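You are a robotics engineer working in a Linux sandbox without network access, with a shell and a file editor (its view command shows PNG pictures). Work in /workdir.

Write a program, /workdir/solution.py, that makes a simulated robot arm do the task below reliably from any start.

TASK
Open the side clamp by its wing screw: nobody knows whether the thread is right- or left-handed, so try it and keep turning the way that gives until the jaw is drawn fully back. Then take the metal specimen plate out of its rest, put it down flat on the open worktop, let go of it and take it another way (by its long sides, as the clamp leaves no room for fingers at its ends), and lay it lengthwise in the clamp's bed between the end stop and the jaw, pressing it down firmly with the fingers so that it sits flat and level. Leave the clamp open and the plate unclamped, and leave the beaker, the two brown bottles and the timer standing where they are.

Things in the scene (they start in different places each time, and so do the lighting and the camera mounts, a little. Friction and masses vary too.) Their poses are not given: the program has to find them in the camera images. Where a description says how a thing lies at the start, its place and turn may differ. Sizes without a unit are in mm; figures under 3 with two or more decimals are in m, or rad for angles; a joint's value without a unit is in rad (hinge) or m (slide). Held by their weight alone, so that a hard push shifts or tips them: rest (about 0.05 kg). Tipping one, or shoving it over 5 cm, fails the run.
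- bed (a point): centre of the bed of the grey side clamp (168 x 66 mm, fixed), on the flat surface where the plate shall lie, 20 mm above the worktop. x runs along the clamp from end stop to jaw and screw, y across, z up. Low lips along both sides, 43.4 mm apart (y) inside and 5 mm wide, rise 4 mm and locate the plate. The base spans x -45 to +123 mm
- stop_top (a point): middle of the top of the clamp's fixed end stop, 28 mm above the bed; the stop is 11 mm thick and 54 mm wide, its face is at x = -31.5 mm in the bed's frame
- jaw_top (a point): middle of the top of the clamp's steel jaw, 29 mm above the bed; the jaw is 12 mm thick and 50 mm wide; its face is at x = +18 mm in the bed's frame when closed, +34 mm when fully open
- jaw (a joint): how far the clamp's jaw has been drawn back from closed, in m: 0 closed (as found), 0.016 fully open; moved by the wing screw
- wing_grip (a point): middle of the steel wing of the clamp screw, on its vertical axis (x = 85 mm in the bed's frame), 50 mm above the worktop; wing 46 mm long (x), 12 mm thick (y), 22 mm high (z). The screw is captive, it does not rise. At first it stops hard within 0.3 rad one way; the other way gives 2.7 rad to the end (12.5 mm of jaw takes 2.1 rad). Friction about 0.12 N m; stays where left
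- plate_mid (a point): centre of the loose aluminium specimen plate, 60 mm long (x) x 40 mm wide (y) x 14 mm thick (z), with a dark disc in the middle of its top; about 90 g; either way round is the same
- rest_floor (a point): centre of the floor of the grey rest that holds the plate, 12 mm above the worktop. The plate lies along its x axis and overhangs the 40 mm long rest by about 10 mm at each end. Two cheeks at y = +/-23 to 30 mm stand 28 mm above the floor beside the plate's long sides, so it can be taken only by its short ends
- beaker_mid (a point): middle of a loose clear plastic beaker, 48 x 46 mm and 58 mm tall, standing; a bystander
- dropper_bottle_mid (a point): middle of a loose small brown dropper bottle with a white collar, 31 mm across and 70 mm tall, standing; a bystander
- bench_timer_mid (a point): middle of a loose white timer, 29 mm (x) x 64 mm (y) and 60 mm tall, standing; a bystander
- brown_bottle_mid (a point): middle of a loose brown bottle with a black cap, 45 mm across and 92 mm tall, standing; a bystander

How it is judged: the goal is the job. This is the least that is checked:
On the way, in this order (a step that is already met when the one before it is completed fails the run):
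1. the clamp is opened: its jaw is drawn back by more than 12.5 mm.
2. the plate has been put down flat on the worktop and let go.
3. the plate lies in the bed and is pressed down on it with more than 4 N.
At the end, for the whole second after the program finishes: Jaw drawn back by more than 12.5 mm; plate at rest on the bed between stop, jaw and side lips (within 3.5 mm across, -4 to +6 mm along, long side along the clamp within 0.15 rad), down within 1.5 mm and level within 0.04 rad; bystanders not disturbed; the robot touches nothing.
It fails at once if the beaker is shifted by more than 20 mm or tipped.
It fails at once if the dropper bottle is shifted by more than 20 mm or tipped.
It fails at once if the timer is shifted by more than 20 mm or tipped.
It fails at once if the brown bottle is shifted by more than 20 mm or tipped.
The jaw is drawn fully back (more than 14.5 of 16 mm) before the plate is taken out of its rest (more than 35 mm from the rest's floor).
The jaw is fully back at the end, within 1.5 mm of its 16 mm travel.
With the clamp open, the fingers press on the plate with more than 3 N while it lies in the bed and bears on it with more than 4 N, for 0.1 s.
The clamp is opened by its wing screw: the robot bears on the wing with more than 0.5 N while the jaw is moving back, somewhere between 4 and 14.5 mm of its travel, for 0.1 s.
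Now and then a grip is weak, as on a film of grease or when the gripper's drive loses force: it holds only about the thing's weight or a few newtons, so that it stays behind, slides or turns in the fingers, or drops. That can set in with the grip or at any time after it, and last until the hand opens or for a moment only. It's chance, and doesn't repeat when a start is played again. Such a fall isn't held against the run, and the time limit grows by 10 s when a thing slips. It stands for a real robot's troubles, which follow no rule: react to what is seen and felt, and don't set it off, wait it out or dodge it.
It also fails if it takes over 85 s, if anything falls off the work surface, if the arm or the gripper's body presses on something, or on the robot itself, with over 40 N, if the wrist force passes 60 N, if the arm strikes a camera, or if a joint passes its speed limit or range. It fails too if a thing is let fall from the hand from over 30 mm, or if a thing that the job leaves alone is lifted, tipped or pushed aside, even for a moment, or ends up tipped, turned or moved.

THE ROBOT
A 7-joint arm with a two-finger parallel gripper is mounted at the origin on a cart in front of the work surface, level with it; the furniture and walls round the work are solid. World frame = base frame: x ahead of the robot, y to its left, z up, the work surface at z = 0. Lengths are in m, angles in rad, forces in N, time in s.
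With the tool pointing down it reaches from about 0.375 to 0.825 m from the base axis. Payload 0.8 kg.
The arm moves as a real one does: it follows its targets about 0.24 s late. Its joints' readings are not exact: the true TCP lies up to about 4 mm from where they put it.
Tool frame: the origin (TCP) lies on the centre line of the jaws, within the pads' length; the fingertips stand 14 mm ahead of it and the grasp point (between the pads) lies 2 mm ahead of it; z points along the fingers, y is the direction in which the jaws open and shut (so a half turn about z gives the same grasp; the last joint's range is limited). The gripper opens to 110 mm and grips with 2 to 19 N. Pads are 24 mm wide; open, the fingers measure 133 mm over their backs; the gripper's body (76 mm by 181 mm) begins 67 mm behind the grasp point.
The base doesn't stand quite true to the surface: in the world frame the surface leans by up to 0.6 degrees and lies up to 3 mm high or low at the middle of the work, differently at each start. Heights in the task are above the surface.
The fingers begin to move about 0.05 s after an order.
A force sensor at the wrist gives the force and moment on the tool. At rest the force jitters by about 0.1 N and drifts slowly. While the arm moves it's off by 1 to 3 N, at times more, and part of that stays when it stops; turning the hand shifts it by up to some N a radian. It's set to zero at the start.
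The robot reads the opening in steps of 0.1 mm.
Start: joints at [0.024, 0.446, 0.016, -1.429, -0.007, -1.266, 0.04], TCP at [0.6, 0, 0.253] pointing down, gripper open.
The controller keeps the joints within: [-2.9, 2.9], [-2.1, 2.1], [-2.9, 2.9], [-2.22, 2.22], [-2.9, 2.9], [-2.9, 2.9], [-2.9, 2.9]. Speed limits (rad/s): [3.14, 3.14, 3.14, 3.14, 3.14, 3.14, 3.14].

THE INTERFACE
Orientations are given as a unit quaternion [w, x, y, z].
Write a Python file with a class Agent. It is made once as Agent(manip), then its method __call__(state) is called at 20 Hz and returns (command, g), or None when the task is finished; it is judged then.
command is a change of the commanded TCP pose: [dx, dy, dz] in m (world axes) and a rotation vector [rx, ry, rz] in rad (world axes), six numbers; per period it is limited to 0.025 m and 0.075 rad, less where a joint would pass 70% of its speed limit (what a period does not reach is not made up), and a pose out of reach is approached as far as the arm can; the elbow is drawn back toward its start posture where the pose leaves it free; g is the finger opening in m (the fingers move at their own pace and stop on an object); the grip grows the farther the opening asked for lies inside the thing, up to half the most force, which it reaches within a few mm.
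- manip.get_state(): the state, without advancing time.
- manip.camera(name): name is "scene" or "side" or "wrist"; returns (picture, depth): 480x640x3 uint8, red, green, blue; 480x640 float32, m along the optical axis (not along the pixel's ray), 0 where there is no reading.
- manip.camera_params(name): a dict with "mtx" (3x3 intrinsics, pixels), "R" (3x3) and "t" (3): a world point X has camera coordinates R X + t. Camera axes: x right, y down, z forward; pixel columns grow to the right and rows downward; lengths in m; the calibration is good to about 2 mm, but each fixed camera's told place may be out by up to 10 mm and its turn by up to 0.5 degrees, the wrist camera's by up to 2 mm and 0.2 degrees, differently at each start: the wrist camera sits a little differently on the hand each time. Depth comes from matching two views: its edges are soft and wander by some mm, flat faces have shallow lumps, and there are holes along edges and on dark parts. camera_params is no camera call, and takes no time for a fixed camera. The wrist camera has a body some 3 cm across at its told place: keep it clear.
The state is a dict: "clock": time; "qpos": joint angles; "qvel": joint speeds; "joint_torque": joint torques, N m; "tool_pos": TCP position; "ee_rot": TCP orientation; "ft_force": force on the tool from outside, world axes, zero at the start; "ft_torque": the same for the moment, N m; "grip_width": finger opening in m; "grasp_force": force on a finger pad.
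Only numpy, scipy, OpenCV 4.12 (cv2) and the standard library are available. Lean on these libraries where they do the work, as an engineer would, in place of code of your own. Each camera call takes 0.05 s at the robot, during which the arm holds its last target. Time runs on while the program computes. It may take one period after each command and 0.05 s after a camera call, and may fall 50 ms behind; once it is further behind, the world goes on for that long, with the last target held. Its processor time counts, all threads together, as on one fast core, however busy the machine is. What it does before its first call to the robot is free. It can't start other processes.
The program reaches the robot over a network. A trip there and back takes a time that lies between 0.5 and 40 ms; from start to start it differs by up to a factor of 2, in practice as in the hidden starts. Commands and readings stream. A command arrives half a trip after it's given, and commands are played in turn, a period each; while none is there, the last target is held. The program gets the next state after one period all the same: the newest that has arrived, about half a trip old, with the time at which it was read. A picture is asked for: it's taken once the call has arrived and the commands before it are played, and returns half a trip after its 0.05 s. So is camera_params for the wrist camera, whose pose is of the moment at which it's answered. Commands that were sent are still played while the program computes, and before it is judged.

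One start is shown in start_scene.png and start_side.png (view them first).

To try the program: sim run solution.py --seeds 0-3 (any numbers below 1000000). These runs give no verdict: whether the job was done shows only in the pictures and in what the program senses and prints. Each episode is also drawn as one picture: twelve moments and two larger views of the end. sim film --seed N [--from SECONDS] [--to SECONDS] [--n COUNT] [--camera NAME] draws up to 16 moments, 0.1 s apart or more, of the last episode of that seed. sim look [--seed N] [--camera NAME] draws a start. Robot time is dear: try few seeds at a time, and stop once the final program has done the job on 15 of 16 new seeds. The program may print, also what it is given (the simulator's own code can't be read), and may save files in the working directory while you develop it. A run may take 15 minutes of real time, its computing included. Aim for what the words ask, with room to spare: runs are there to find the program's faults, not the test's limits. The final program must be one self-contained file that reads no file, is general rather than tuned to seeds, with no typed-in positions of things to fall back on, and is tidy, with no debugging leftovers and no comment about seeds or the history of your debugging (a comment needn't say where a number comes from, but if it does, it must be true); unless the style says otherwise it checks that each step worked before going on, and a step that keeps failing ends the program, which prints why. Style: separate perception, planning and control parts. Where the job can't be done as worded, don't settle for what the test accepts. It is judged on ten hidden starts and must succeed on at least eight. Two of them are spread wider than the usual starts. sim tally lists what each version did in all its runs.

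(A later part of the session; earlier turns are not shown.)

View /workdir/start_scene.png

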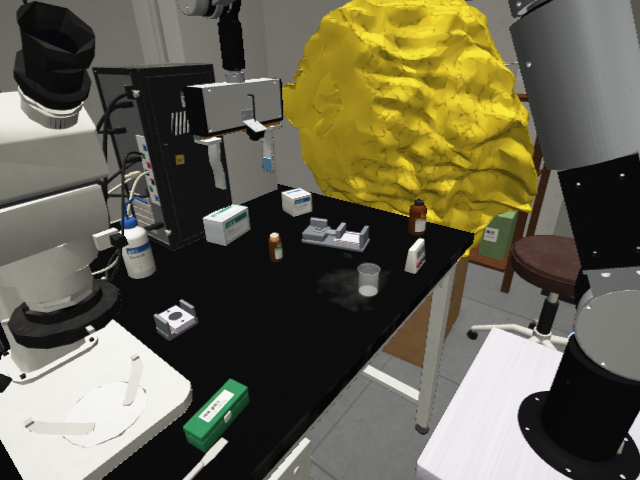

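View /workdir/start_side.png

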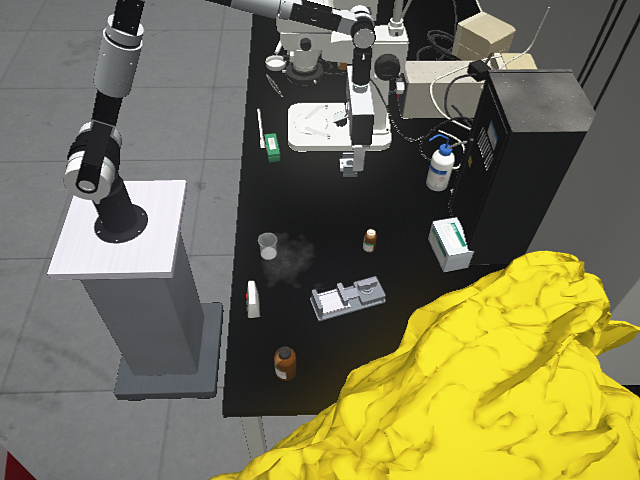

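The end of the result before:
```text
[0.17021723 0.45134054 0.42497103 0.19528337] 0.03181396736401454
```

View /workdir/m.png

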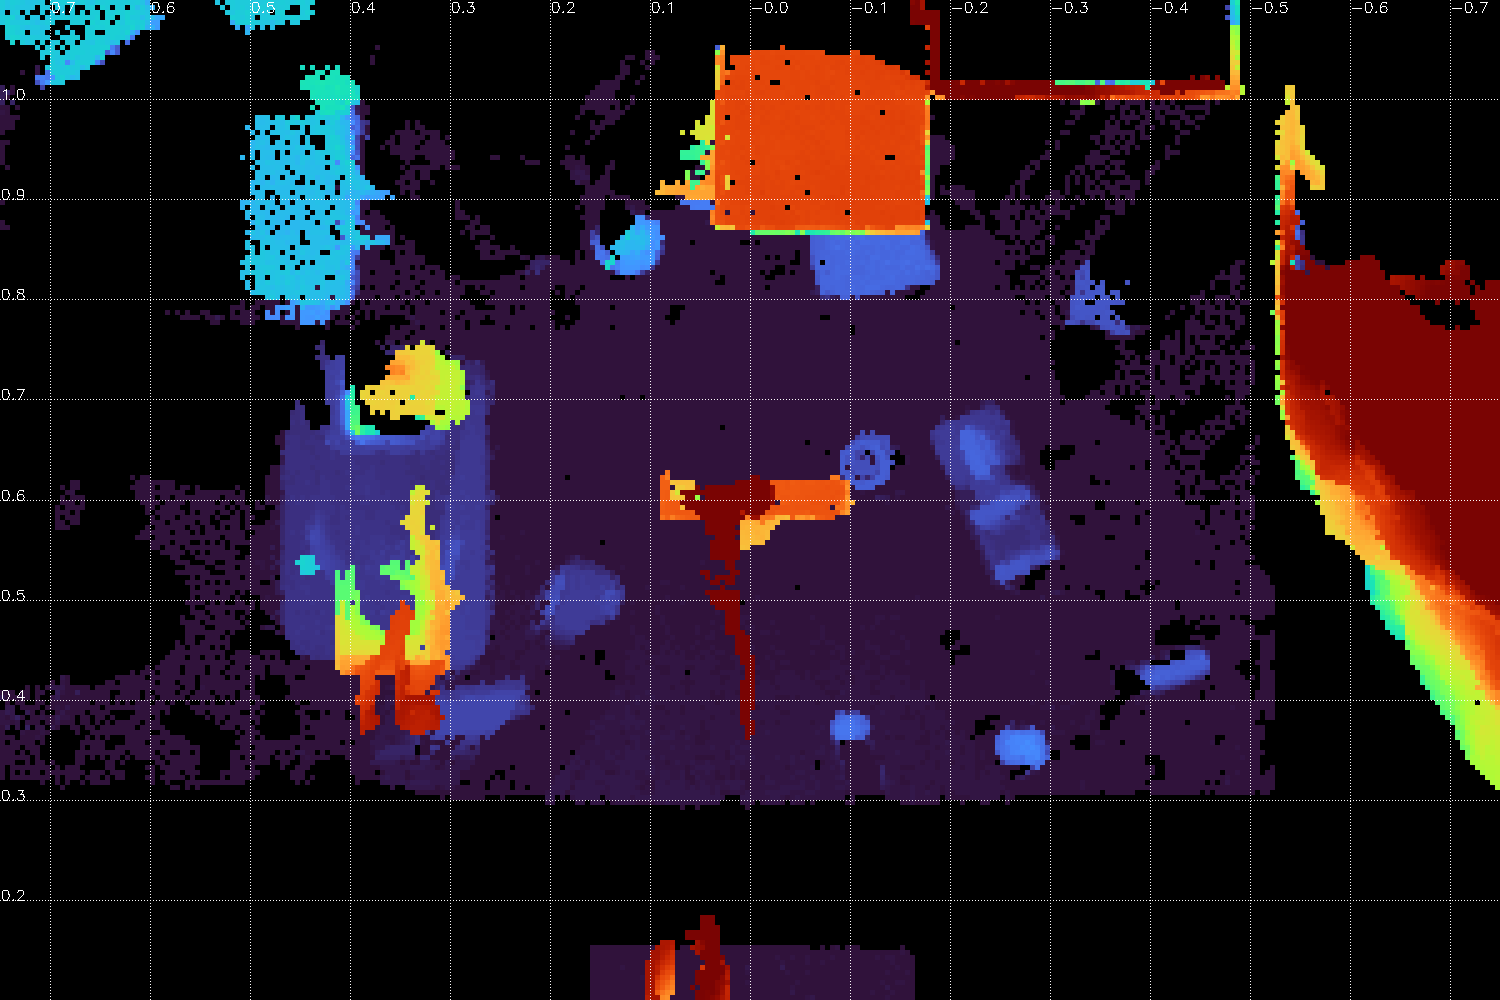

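```bash
cd /workdir; mkdir -p src; cat > src/a_head.py <<'E'
"""Open a side clamp by its wing screw and lay a specimen plate in its bed.

Parts: perception (pictures to poses), planning (poses to hand poses and
paths), control (motion and force primitives) and the job that ties them up.
Motions are generators that yield one command per control period.
"""
from dataclasses import dataclass

import cv2
import numpy as np
from scipy import ndimage, optimize
from scipy.spatial import ConvexHull, cKDTree
from scipy.spatial.transform import Rotation

cv2.setNumThreads(1)

MM = 1e-3
PERIOD = 0.05
UP = np.array([0.0, 0.0, 1.0])

# Robot.
START_TCP = (0.6, 0.0, 0.253)
REACH = (0.39, 0.80)
TIP = 14 * MM                       # fingertips ahead of the TCP
FULL_OPENING = 110 * MM
FINGER_THICKNESS = 14 * MM
FINGER_FRONT = 11 * MM              # tool x of the fingers' camera-side face
WRIST_LIMIT = 2.7                   # used part of the last joint's range

# Plate and rest.
PLATE_LENGTH, PLATE_WIDTH, PLATE_THICKNESS = 60 * MM, 40 * MM, 14 * MM
DISC_RADIUS, DOT_RADIUS, DOT_OFFSET = 12 * MM, 2.5 * MM, 22.5 * MM
REST_FLOOR, REST_TOP = 12 * MM, 40 * MM

# Clamp; heights are above the bed.
BED_HEIGHT = 20 * MM                # above the worktop
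LIP_TOP, JAW_TOP, WING_TOP = 4 * MM, 29 * MM, 41 * MM
WING_X, WING_THICKNESS = 85 * MM, 12 * MM
JAW_TRAVEL, SCREW_TRAVEL = 16 * MM, 2.7
SEAT_X = 1.25 * MM                  # midway between the stop and the open jaw


class Failure(Exception):
    """A step cannot be completed; the message says why."""


def wrap(angle, period=2 * np.pi):
    return (angle + period / 2) % period - period / 2


def heading(yaw):
    return np.array([np.cos(yaw), np.sin(yaw), 0.0])


def axes_from(normal, yaw):
    """Rotation whose z axis is normal and whose x axis heads along yaw."""
    x = heading(yaw)
    x[2] = -(x @ normal) / normal[2]
    x /= np.linalg.norm(x)
    return np.column_stack([x, np.cross(normal, x), normal])


def hand_axes(yaw):
    """Tool orientation with the fingers down and the camera toward yaw."""
    return axes_from(UP, yaw) * (1, -1, -1)


@dataclass
class Pose:
    origin: np.ndarray
    axes: np.ndarray

    @property
    def yaw(self):
        return np.arctan2(self.axes[1, 0], self.axes[0, 0])

    @property
    def tilt(self):
        return np.arccos(min(1.0, abs(self.axes[2, 2])))

    def to_world(self, points):
        return np.asarray(points) @ self.axes.T + self.origin

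    def to_local(self, points):
        return (np.asarray(points) - self.origin) @ self.axes


@dataclass
class Clamp:
    bed: Pose
    jaw: float = 0.0                # how far the jaw is drawn back
    wing: float = 0.0               # the wing's turn from the bed's x axis

    @property
    def seat(self):
        """Where the middle of the plate's top lies when it is seated."""
        return self.bed.to_world((SEAT_X, 0.0, PLATE_THICKNESS))


E
cat > src/b_perc.py <<'E'
# ------------------------------------------------------------------ perception

class View:
    """One picture with its depth, as seen from a known camera pose."""

    def __init__(self, picture, depth, params):
        self.grey = cv2.cvtColor(picture, cv2.COLOR_RGB2GRAY)
        self.depth = depth
        self.mtx = params["mtx"]
        self.camera = Pose(-params["R"].T @ params["t"], params["R"].T)
        # Soft depth edges trail a skirt of false points behind each outline.
        kernel = np.ones((3, 3), np.uint8)
        nearest = cv2.erode(np.where(depth > 0, depth, np.float32(99)), kernel)
        spread = cv2.dilate(depth, kernel) - nearest
        self.solid = (depth > 0) & (spread < 9 * depth / self.mtx[0, 0])

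    def rays(self, u, v):
        """World directions through pixels, of unit length along the optical axis."""
        x = (u - self.mtx[0, 2]) / self.mtx[0, 0]
        y = (v - self.mtx[1, 2]) / self.mtx[1, 1]
        return np.stack([x, y, np.ones_like(x)], -1) @ self.camera.axes.T

    def project(self, points):
        q = self.camera.to_local(points) @ self.mtx.T
        return q[..., :2] / q[..., 2:]

    def cloud(self, step=1, around=None):
        """Trustworthy world points, optionally only in the picture box of some points."""
        u0, v0, u1, v1 = 0, 0, self.depth.shape[1], self.depth.shape[0]
        if around is not None:
            pixels = np.clip(self.project(around), 0, (u1, v1)).astype(int)
            (u0, v0), (u1, v1) = pixels.min(0), pixels.max(0)
        v, u = np.nonzero(self.solid[v0:v1:step, u0:u1:step])
        v, u = v * step + v0, u * step + u0
        return self.camera.origin + self.rays(u, v) * self.depth[v, u, None]

    def sample(self, image, pixels):
        """Interpolated image values at a 2-D array of pixels."""
        return cv2.remap(image, pixels.astype(np.float32), None, cv2.INTER_LINEAR).astype(float)


def box_corners(low, high):
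    return np.stack(np.meshgrid(*zip(low, high)), -1).reshape(-1, 3)


def box_distance(points, centre, half, rounding=0.0):
    """Signed distance of points from an axis-aligned box with rounded edges."""
    q = np.abs(points - centre) - half + rounding
    return np.linalg.norm(np.maximum(q, 0), axis=-1) + np.minimum(q.max(-1), 0) - rounding


def fit_plane(points, tolerances):
    """Plane through points, shedding those beyond each tolerance in turn."""
    kept = points
    for tolerance in tolerances:
        if len(kept) < 30:
            return None
        centre = kept.mean(0)
        normal = np.linalg.eigh(np.cov(kept.T))[1][:, 0]
        kept = points[np.abs((points - centre) @ normal) < tolerance]
    return Pose(centre, axes_from(normal * np.sign(normal[2]), 0.0))


def fit_worktop(view):
    points = view.cloud(step=6)
    plane = fit_plane(points[np.abs(points[:, 2]) < 12 * MM], np.array([4, 2, 1.5, 1.5]) * MM)
    if plane is None or plane.tilt > 0.05:
        raise Failure("the worktop is not in view")
    return plane


def height_of(plane, point):
    """World z of a plane at the point's x and y."""
    normal = plane.axes[:, 2]
    return plane.origin[2] - (point[:2] - plane.origin[:2]) @ normal[:2] / normal[2]


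def camera_mount_error(view, tool, opening):
    """How far the wrist camera's told place is off, in tool axes, judged by the open fingers."""
    x, y, z = tool.to_local(view.cloud()).T
    off_pad = np.abs(y) - opening / 2
    pads = (np.abs(x) < 6 * MM) & (np.abs(z) < 7 * MM) & (np.abs(off_pad) < 4 * MM)
    fronts = ((np.abs(x - FINGER_FRONT) < 4 * MM) & (np.abs(z + 40 * MM) < 10 * MM)
              & (np.abs(off_pad - 9.5 * MM) < 5 * MM))
    left, right = y[pads & (y < 0)], y[pads & (y > 0)]
    if min(len(left), len(right), fronts.sum()) < 30:
        return np.zeros(3)
    return np.array([np.median(x[fronts]) - FINGER_FRONT, (np.median(left) + np.median(right)) / 2, 0.0])


class ClampModel:
    """The clamp as rounded boxes in the bed's frame, and its fit to a view."""

    # x from, x to, half width, z from, z to, rounding
    BOXES = MM * np.array([
        [-45, 123, 33, -23, -10, 2.5],      # base
        [-42.5, -31.5, 27, -14, 28, 2],     # end stop
        [-31.5, 34, 26.7, -14, 0, 0.3],     # bed
        [62, 120, 30, -14, 10, 3],          # screw housing
        [22, 64, 12, 1, 11, 0.3],           # jaw's shank
        [18, 30, 25, 0, 29, 2],             # jaw
        [-23, 23, 6, 19, 41, 2.5],          # wing, about its axis
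    ])
    SHANK, JAW, WING = 4, 5, 6
    CENTRES = np.column_stack([BOXES[:, :2].mean(1), np.zeros(len(BOXES)), BOXES[:, 3:5].mean(1)])
    HALVES = np.column_stack([np.diff(BOXES[:, :2]) / 2, BOXES[:, 2], np.diff(BOXES[:, 3:5]) / 2])
    ROUNDINGS = BOXES[:, 5]
    BOUNDS = box_corners(MM * np.array([-55, -42, -20]), MM * np.array([133, 42, 45]))

    @classmethod
    def part_poses(cls, jaw, wing):
        poses = [Pose(centre.copy(), np.eye(3)) for centre in cls.CENTRES]
        poses[cls.SHANK].origin[0] += jaw
        poses[cls.JAW].origin[0] += jaw
        poses[cls.WING] = Pose(cls.CENTRES[cls.WING] + (WING_X, 0, 0), axes_from(UP, wing))
        return poses

    @classmethod
    def distance(cls, points, jaw, wing):
        """Signed distance from the clamp of points in the bed's frame."""
        local = np.stack([pose.to_local(points) for pose in cls.part_poses(jaw, wing)])
        q = np.abs(local) - (cls.HALVES - cls.ROUNDINGS[:, None])[:, None]
        outside = np.linalg.norm(np.maximum(q, 0), axis=-1)
        return (outside + np.minimum(q.max(-1), 0) - cls.ROUNDINGS[:, None]).min(0)

    @classmethod
    def height_picture(cls, cell):
        """Heights above the worktop, columns along x, and the pixel of the bed's centre."""
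        low, high = cls.BOUNDS.min(0), cls.BOUNDS.max(0)
        x, y = np.meshgrid(np.arange(low[0], high[0], cell), np.arange(low[1], high[1], cell))
        points = np.stack([x, y, 0 * x], -1)
        heights = np.zeros(x.shape, np.float32)
        for pose, half in zip(cls.part_poses(0.0, 0.0), cls.HALVES):
            inside = (np.abs(pose.to_local(points))[..., :2] < half[:2]).all(-1)
            heights = np.maximum(heights, inside * np.float32(pose.origin[2] + half[2] + BED_HEIGHT))
        return heights, -low[:2] / cell

    @classmethod
    def outline(cls, view, clamp):
        """Points of the clamp's outline (bed frame) and their outward picture normals."""
        ball = np.array([(i, j, k) for i in (0, 1, 2) for j in (0, 1, 2) for k in (0, 1, 2) if i + j + k])
        ball = ball / np.linalg.norm(ball, axis=1, keepdims=True)
        signs = box_corners((-1, -1, -1), (1, 1, 1))[:, None]
        points, normals, hulls = [], [], []
        for part, (pose, half, rounding) in enumerate(
                zip(cls.part_poses(clamp.jaw, clamp.wing), cls.HALVES, cls.ROUNDINGS)):
            corners = pose.to_world((signs * (half - rounding + rounding * ball)).reshape(-1, 3))
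            corners[:, 2] = np.maximum(corners[:, 2], -BED_HEIGHT)
            hull = ConvexHull(view.project(clamp.bed.to_world(corners)))
            hulls.append(hull.equations)
            if part >= cls.SHANK:
                continue
            for (a, b), equation in zip(hull.simplices, hull.equations):
                count = int(np.linalg.norm(hull.points[a] - hull.points[b]) / 3)
                if count >= 5:
                    points.append(np.linspace(corners[a], corners[b], count)[1:-1])
                    normals.append(np.tile(equation[:2], (count - 2, 1)))
        points, normals = np.vstack(points), np.vstack(normals)
        outside = view.project(clamp.bed.to_world(points)) + 0.5 * normals
        free = np.all([(outside @ e[:, :2].T + e[:, 2]).max(1) > 0 for e in hulls], axis=0)
        return points[free], normals[free]

    @classmethod
    def match_outline(cls, view, clamp):
        """Pair outline points with the step from bright clamp to dark worktop beside them."""
        points, normals = cls.outline(view, clamp)
        world = clamp.bed.to_world(points)
        pixels = view.project(world)
        offsets = np.arange(-6, 6.1, 0.5)
        across = pixels[:, None] + offsets[:, None] * normals[:, None]
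        grey = view.sample(view.grey, across)
        fall = grey[:, :-2] - grey[:, 2:]
        best = np.argmax((fall / (grey[:, 2:] + 20))[:, 3:-3], axis=1) + 3
        window = best[:, None] + np.arange(-3, 4)
        weight = np.maximum(np.take_along_axis(fall, window, 1), 0) + 1e-6
        shift = (weight * offsets[1:-1][window]).sum(1) / weight.sum(1)
        u, v = np.moveaxis(np.round(across).astype(int), -1, 0)
        in_picture = ((u >= 0) & (u < view.depth.shape[1]) & (v >= 0) & (v < view.depth.shape[0])).all(1)
        depth = view.depth[np.clip(v, 0, view.depth.shape[0] - 1), np.clip(u, 0, view.depth.shape[1] - 1)]
        hidden = ((depth > 0) & (depth < view.camera.to_local(world)[:, 2:] - 45 * MM)).any(1)
        good = in_picture & ~hidden & (weight.max(1) > 20) & (grey[:, -3:].max(1) < 0.6 * grey.max(1))
        return points[good], normals[good], (pixels + shift[:, None] * normals)[good]

    @classmethod
    def fit(cls, view, guess, ignore=None, joints=False):
        """Refine a clamp's pose, and its jaw and wing if joints, on depth and outline.

        ignore is the pose of a plate whose points are left out.
        """
        normal = fit_worktop(view).axes[:, 2]
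        cloud = view.cloud(step=2, around=guess.bed.to_world(cls.BOUNDS))
        local = guess.bed.to_local(cloud)
        keep = box_distance(local, cls.BOUNDS.mean(0) + 4 * MM * UP, np.ptp(cls.BOUNDS, axis=0) / 2) < 0
        if ignore is not None:
            keep &= box_distance(ignore.to_local(cloud), (0, 0, 0), (34 * MM, 24 * MM, 18 * MM)) > 0
        cloud, local = cloud[keep], local[keep]
        if len(cloud) < 300:
            return None
        jaw, wing = cls.read_joints(local) if joints else (guess.jaw, guess.wing)
        start = np.array([*guess.bed.origin, guess.bed.yaw, jaw, wing, 0.0])
        scale = np.array([MM, MM, MM, 0.01, MM, 0.04, 0.5])
        stiffness = np.array([0.2, 0.2, 0.2, 0.2, 0.2 if joints else 50, 0.2 if joints else 50, 1])
        cloud = cloud[::len(cloud) // 1500 + 1]

        def clamp_of(x):
            p = start + x * scale
            return Clamp(Pose(p[:3], axes_from(normal, p[3])), p[4], p[5])

        def off_surface(clamp, points):
            return cls.distance(clamp.bed.to_local(points), clamp.jaw, clamp.wing)

        def residuals(x, near, edge):
            clamp = clamp_of(x)
            terms = [off_surface(clamp, near) / MM, x * stiffness]
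            if edge is not None:
                points, normals, seen = edge
                gap = ((view.project(clamp.bed.to_world(points)) - seen) * normals).sum(1)
                terms.append(2 * (gap + x[6] * scale[6]))
            return np.concatenate(terms)

        x = np.zeros(len(start))
        for gate, use_outline in ((8 * MM, False), (3 * MM, True), (2 * MM, True)):
            clamp = clamp_of(x)
            near = cloud[np.abs(off_surface(clamp, cloud)) < gate]
            edge = cls.match_outline(view, clamp) if use_outline else None
            x = optimize.least_squares(residuals, x, args=(near, edge), loss="soft_l1", f_scale=0.5,
                                       x_scale=1.0, max_nfev=6, xtol=1e-2).x
        clamp = clamp_of(x)
        agreement = np.mean(np.abs(off_surface(clamp, cloud)) < 2 * MM)
        return clamp if agreement > 0.5 and len(edge[0]) > 30 else None

    @staticmethod
    def read_joints(local):
        """Rough jaw travel and wing angle (modulo a half turn) from the parts' tops."""
        x, y, z = local.T
        jaw_top = (np.abs(z - JAW_TOP) < 3 * MM) & (np.abs(y) < 20 * MM) & (x > 5 * MM) & (x < 54 * MM)
        wing_top = (np.abs(z - WING_TOP) < 3 * MM) & (np.hypot(x - WING_X, y) < 30 * MM)
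        if min(jaw_top.sum(), wing_top.sum()) < 20:
            raise Failure("the clamp's jaw or wing is not in view")
        along = np.linalg.eigh(np.cov(local[wing_top, :2].T))[1][:, 1]
        return np.median(x[jaw_top]) - 24 * MM, wrap(np.arctan2(along[1], along[0]), np.pi)


class PlateFinder:
    """Finds the plate by the dark disc and the two dots on its top."""

    CELL = 0.4 * MM
    GRID = np.stack(np.meshgrid(*[np.arange(-80, 81) * CELL] * 2, [0.0]), -1)[:, :, 0]

    @classmethod
    def find(cls, view):
        """Pose of the middle of the plate's top, x along its length; or None."""
        for pixel in cls.disc_candidates(view):
            pose = cls.measure(view, pixel)
            if pose is not None:
                return pose
        return None

    @staticmethod
    def disc_candidates(view):
        """Centres of round dark patches of the disc's size, the roundest first."""
        found = []
        for level in range(245, 80, -15):
            contours, _ = cv2.findContours((view.grey < level).astype(np.uint8),
                                           cv2.RETR_LIST, cv2.CHAIN_APPROX_NONE)
            for contour in contours:
                if not 35 < len(contour) < 400:
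                    continue
                (u, v), axes, _ = cv2.fitEllipse(contour)
                if not (3 < u < view.depth.shape[1] - 4 and 3 < v < view.depth.shape[0] - 4 and min(axes) > 8):
                    continue
                depth = view.depth[int(v) - 3:int(v) + 4, int(u) - 3:int(u) + 4]
                if not depth.any() or view.grey[int(v), int(u)] >= level:
                    continue
                radius = max(axes) / 2 * np.median(depth[depth > 0]) / view.mtx[0, 0]
                misfit = abs(cv2.contourArea(contour) / (np.pi / 4 * axes[0] * axes[1]) - 1)
                if abs(radius / DISC_RADIUS - 1) < 0.25 and misfit < 0.15:
                    found.append((misfit, u, v))
        centres = []
        for _, u, v in sorted(found):
            if all(np.hypot(u - a, v - b) > 5 for a, b in centres):
                centres.append((u, v))
        return centres[:6]

    @classmethod
    def measure(cls, view, pixel):
        u, v = int(pixel[0]), int(pixel[1])
        depth = view.depth[v - 3:v + 4, u - 3:u + 4]
        ray = view.rays(*np.array(pixel))
        centre = view.camera.origin + ray * np.median(depth[depth > 0])
        cloud = view.cloud(around=centre + box_corners([-32 * MM] * 3, [32 * MM] * 3))
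        plane = fit_plane(cloud[np.linalg.norm(cloud - centre, axis=1) < 15 * MM], (2 * MM, MM, MM))
        if plane is None or plane.tilt > 1.0:
            return None
        pose = Pose(centre, plane.axes)
        for _ in range(2):
            normal = plane.axes[:, 2]
            sight = pose.origin - view.camera.origin
            centre = view.camera.origin + sight * ((plane.origin - view.camera.origin) @ normal) / (sight @ normal)
            pose = cls.read_marks(view, Pose(centre, plane.axes))
            if pose is None:
                return None
            on_top = box_distance(pose.to_local(cloud), (0, 0, 0), (26 * MM, 16 * MM, 3 * MM)) < 0
            plane = fit_plane(cloud[on_top], (1.5 * MM, MM, MM))
            if plane is None:
                return None
        return pose

    @classmethod
    def read_marks(cls, view, frame):
        """Centre and direction of the marks, in a picture rectified onto the plate's top."""
        face = view.sample(view.grey, view.project(frame.to_world(cls.GRID)))
        radius = np.linalg.norm(cls.GRID, axis=-1)
        dark = np.median(face[radius < DISC_RADIUS - 3 * MM])
        bright = np.percentile(face[np.abs(radius - DISC_RADIUS - 3.5 * MM) < 1.5 * MM], 60)
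        if bright - dark < 20:
            return None
        marked = np.clip((bright - face) / (bright - dark), 0, 1)
        labels, count = ndimage.label(marked > 0.5)
        index = np.arange(1, count + 1)
        radii = np.sqrt(ndimage.sum_labels(marked > 0.5, labels, index) / np.pi) * cls.CELL
        centres = (np.array(ndimage.center_of_mass(marked, labels, index))[:, ::-1] - 80) * cls.CELL
        disc = labels[80, 80] - 1
        if disc < 0 or abs(radii[disc] - DISC_RADIUS) > 1.5 * MM:
            return None
        spokes = centres - centres[disc]
        dots = spokes[(np.abs(radii - DOT_RADIUS) < MM)
                      & (np.abs(np.linalg.norm(spokes, axis=1) - DOT_OFFSET) < 1.5 * MM)]
        if len(dots) == 0 or len(dots) > 2:
            return None
        along = frame.axes[:, :2] @ (dots[0] - dots[1] if len(dots) == 2 else dots[0])
        return Pose(frame.to_world((*centres[disc], 0.0)),
                    axes_from(frame.axes[:, 2], np.arctan2(along[1], along[0])))


class BenchMap:
    """Heights above the worktop, gathered from wrist views."""

    CELL = 4 * MM
    CORNER = np.array([0.25, -0.6])
    SHAPE = (175, 275)

    def __init__(self):
        self.heights = np.zeros(self.SHAPE, np.float32)
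        self.seen = np.zeros(self.SHAPE, bool)
        self.places = self.CORNER + (np.moveaxis(np.indices(self.SHAPE), 0, -1) + 0.5) * self.CELL

    def cells(self, points):
        index = np.floor((points[..., :2] - self.CORNER) / self.CELL).astype(int)
        return tuple(np.moveaxis(np.clip(index, 0, np.array(self.SHAPE) - 1), -1, 0))

    def add(self, view, tool):
        points = view.cloud(step=2)
        heights = fit_worktop(view).to_local(points)[:, 2]
        on_hand = box_distance(tool.to_local(points), (0, 0, -0.08), (0.06, 0.11, 0.08 + TIP + 12 * MM)) < 0
        keep = ~on_hand & (heights > -10 * MM)
        cells = self.cells(points[keep])
        fresh = np.zeros(self.SHAPE, np.float32)
        np.maximum.at(fresh, cells, heights[keep].astype(np.float32))
        self.heights = np.maximum(self.heights, cv2.medianBlur(fresh, 3))
        self.seen[cells] = True

    def erase(self, centre, radius):
        self.heights[np.linalg.norm(self.places - centre[:2], axis=-1) < radius] = 0

    def bare(self):
        """Cells known to be empty worktop; small holes in the depth count as seen."""
        seen = ndimage.binary_closing(self.seen, np.ones((5, 5)))
        return seen & (self.heights < 6 * MM)

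    def find_clamp(self, worktop):
        """The best match of the clamp's relief, or None if it is a poor one."""
        template, bed_pixel = ClampModel.height_picture(self.CELL)
        template = cv2.GaussianBlur(template, (0, 0), 1.0)
        size = int(np.hypot(*self.SHAPE))
        relief = cv2.GaussianBlur(np.ascontiguousarray(np.minimum(self.heights.T, 0.08)), (0, 0), 1.0)
        best = (np.inf,)
        for degrees in range(0, 360, 6):
            turn = cv2.getRotationMatrix2D((relief.shape[1] / 2, relief.shape[0] / 2), degrees, 1.0)
            turn[:, 2] += (size - np.array(relief.shape[::-1])) / 2
            scores = cv2.matchTemplate(cv2.warpAffine(relief, turn, (size, size)), template, cv2.TM_SQDIFF)
            score, _, corner, _ = cv2.minMaxLoc(scores)
            if score < best[0]:
                best = (score, degrees, cv2.invertAffineTransform(turn) @ (*(corner + bed_pixel), 1.0))
        score, degrees, cell = best
        if score > 0.15 * np.sum(template ** 2):
            return None
        place = self.CORNER + (cell + 0.5) * self.CELL
        return Clamp(Pose(np.array([*place, height_of(worktop, place) + BED_HEIGHT]),
                          axes_from(worktop.axes[:, 2], wrap(np.radians(degrees)))))


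E
cat src/a_head.py src/b_perc.py > perc.py
cat > t1.py <<'E'
from perc import *
import pickle,time,glob
np.set_printoptions(precision=2,suppress=True,linewidth=200)
log,fr=pickle.load(open('data/exp2.pkl','rb'))
def tool(st): return Pose(st['tool_pos'],Rotation.from_quat(st['ee_rot'],scalar_first=True).as_matrix())
V=[View(*f[:3]) for f in fr]
for i in (0,1,2,3,4,8,9): print('mount',camera_mount_error(V[i],tool(fr[i][3]),.11)*1e3)
for f in sorted(glob.glob('data/cap*')):
    d=pickle.load(open(f,'rb'));v=View(*d['wrist']);print('mount',camera_mount_error(v,tool(d['st']),.11)*1e3)
    b=BenchMap();b.add(v,tool(d['st']));print(b.find_clamp(fit_worktop(v)), PlateFinder.find(v))
b=BenchMap()
t=time.time()
for i in (0,1): b.add(V[i],tool(fr[i][3]))
print(time.time()-t);c0=b.find_clamp(fit_worktop(V[0]));print(time.time()-t,c0.bed.origin*1e3,c0.bed.yaw)
cv2.imwrite('m2.png',cv2.resize(np.vstack([cv2.applyColorMap(np.clip(b.heights*2500,0,255).astype(np.uint8),cv2.COLORMAP_TURBO),cv2.cvtColor(b.bare().astype(np.uint8)*255,8)]),None,fx=3,fy=3,interpolation=0))
ims=[]
for i in (0,2,3,4,5,6,7):
    t=time.time();c=ClampModel.fit(V[i],c0,joints=True)
    print(i,round(time.time()-t,2),c.bed.origin*1e3,round(c.bed.yaw,4),round(c.jaw*1e3,2),round(c.wing,3))
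    p,n,s=ClampModel.match_outline(V[i],c);q=V[i].project(c.bed.to_world(p));gap=((q-s)*n).sum(1);print('   gap',len(p),gap.mean().round(2),gap.std().round(2))
    im=cv2.resize(fr[i][0][...,::-1],None,fx=2,fy=2)
    for a,g,nn in zip(q,gap,n): cv2.line(im,tuple((a*2+.5).astype(int).tolist()),tuple((a*2+.5-nn*g*20).astype(int).tolist()),(0,0,255),1)
    ims.append(im[:,320:1120])
cv2.imwrite('m.png',np.vstack([np.hstack(ims[1:4]),np.hstack(ims[4:7])]))
for i,v in enumerate(V):
    t=time.time();p=PlateFinder.find(v);print(i,round(time.time()-t,2),None if p is None else (p.origin*1e3,round(wrap(p.yaw,np.pi),4),p.axes[:,2]*1e3))
E
OMP_NUM_THREADS=1 python3 t1.py
```

View /workdir/m.png

View /workdir/m2.png

```text
mount [-0.92  0.36  0.  ]
mount [-0.75  0.45  0.  ]
mount [-0.88  0.48  0.  ]
mount [-0.87  0.59  0.  ]
mount [-0.87  0.42  0.  ]
mount [-0.94  0.67  0.  ]
mount [-0.93  0.09  0.  ]
mount [-0.92  0.49  0.  ]
Clamp(bed=Pose(origin=array([0.53, 0.05, 0.02]), axes=array([[ 0.91,  0.41,  0.01],
       [-0.41,  0.91, -0.01],
       [-0.01,  0.01,  1.  ]])), jaw=0.0, wing=0.0) None
mount [-0.02 -1.09  0.  ]
Clamp(bed=Pose(origin=array([ 0.57, -0.25,  0.02]), axes=array([[ 0.91, -0.41,  0.02],
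       [ 0.41,  0.91, -0.  ],
       [-0.01,  0.01,  1.  ]])), jaw=0.0, wing=0.0) Pose(origin=array([0.5 , 0.17, 0.03]), axes=array([[ 0.96,  0.27,  0.02],
       [-0.27,  0.96, -0.01],
       [-0.02,  0.  ,  1.  ]]))
0.07477593421936035
0.4610898494720459 [530.68  45.05  18.67] -0.4188790204786379
0 0.18 [527.83  44.88  18.95] -0.3642 1.17 -0.036
   gap 156 0.22 0.12
2 0.35 [529.74  43.95  18.45] -0.3654 -1.44 0.029
   gap 232 -0.06 0.83
3 0.28 [528.44  44.3   18.49] -0.3653 0.42 -0.057
   gap 222 0.35 0.14
4 0.23 [528.48  44.65  19.19] -0.3648 0.51 -0.051
   gap 216 0.27 0.19
5 0.2 [531.25  42.61  19.52] -0.363 -0.88 -0.0
   gap 211 0.16 1.1
6 0.24 [532.79  44.51  19.45] -0.3651 -0.45 -0.026
   gap 237 0.08 0.61
7 0.18 [530.49  47.13  19.16] -0.3675 -0.53 0.005
   gap 218 -0.08 1.17
0 0.04 None
1 0.06 (array([ 560.51, -318.13,   21.24]), np.float64(-0.6318), array([ 16.64,  -9.41, 999.82]))
2 0.05 None
3 0.03 None
4 0.03 None
5 0.03 None
6 0.03 None
7 0.02 None
8 0.05 (array([ 560.82, -318.67,   21.91]), np.float64(-0.6301), array([  1.69, -17.55, 999.84]))
9 0.05 (array([ 562.  , -319.63,   21.75]), np.float64(-0.6287), array([  5.41,  -8.14, 999.95]))
10 0.02 None
11 0.04 (array([ 562.37, -319.75,   21.98]), np.float64(-0.6304), array([  3.75, -14.79, 999.88]))
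```

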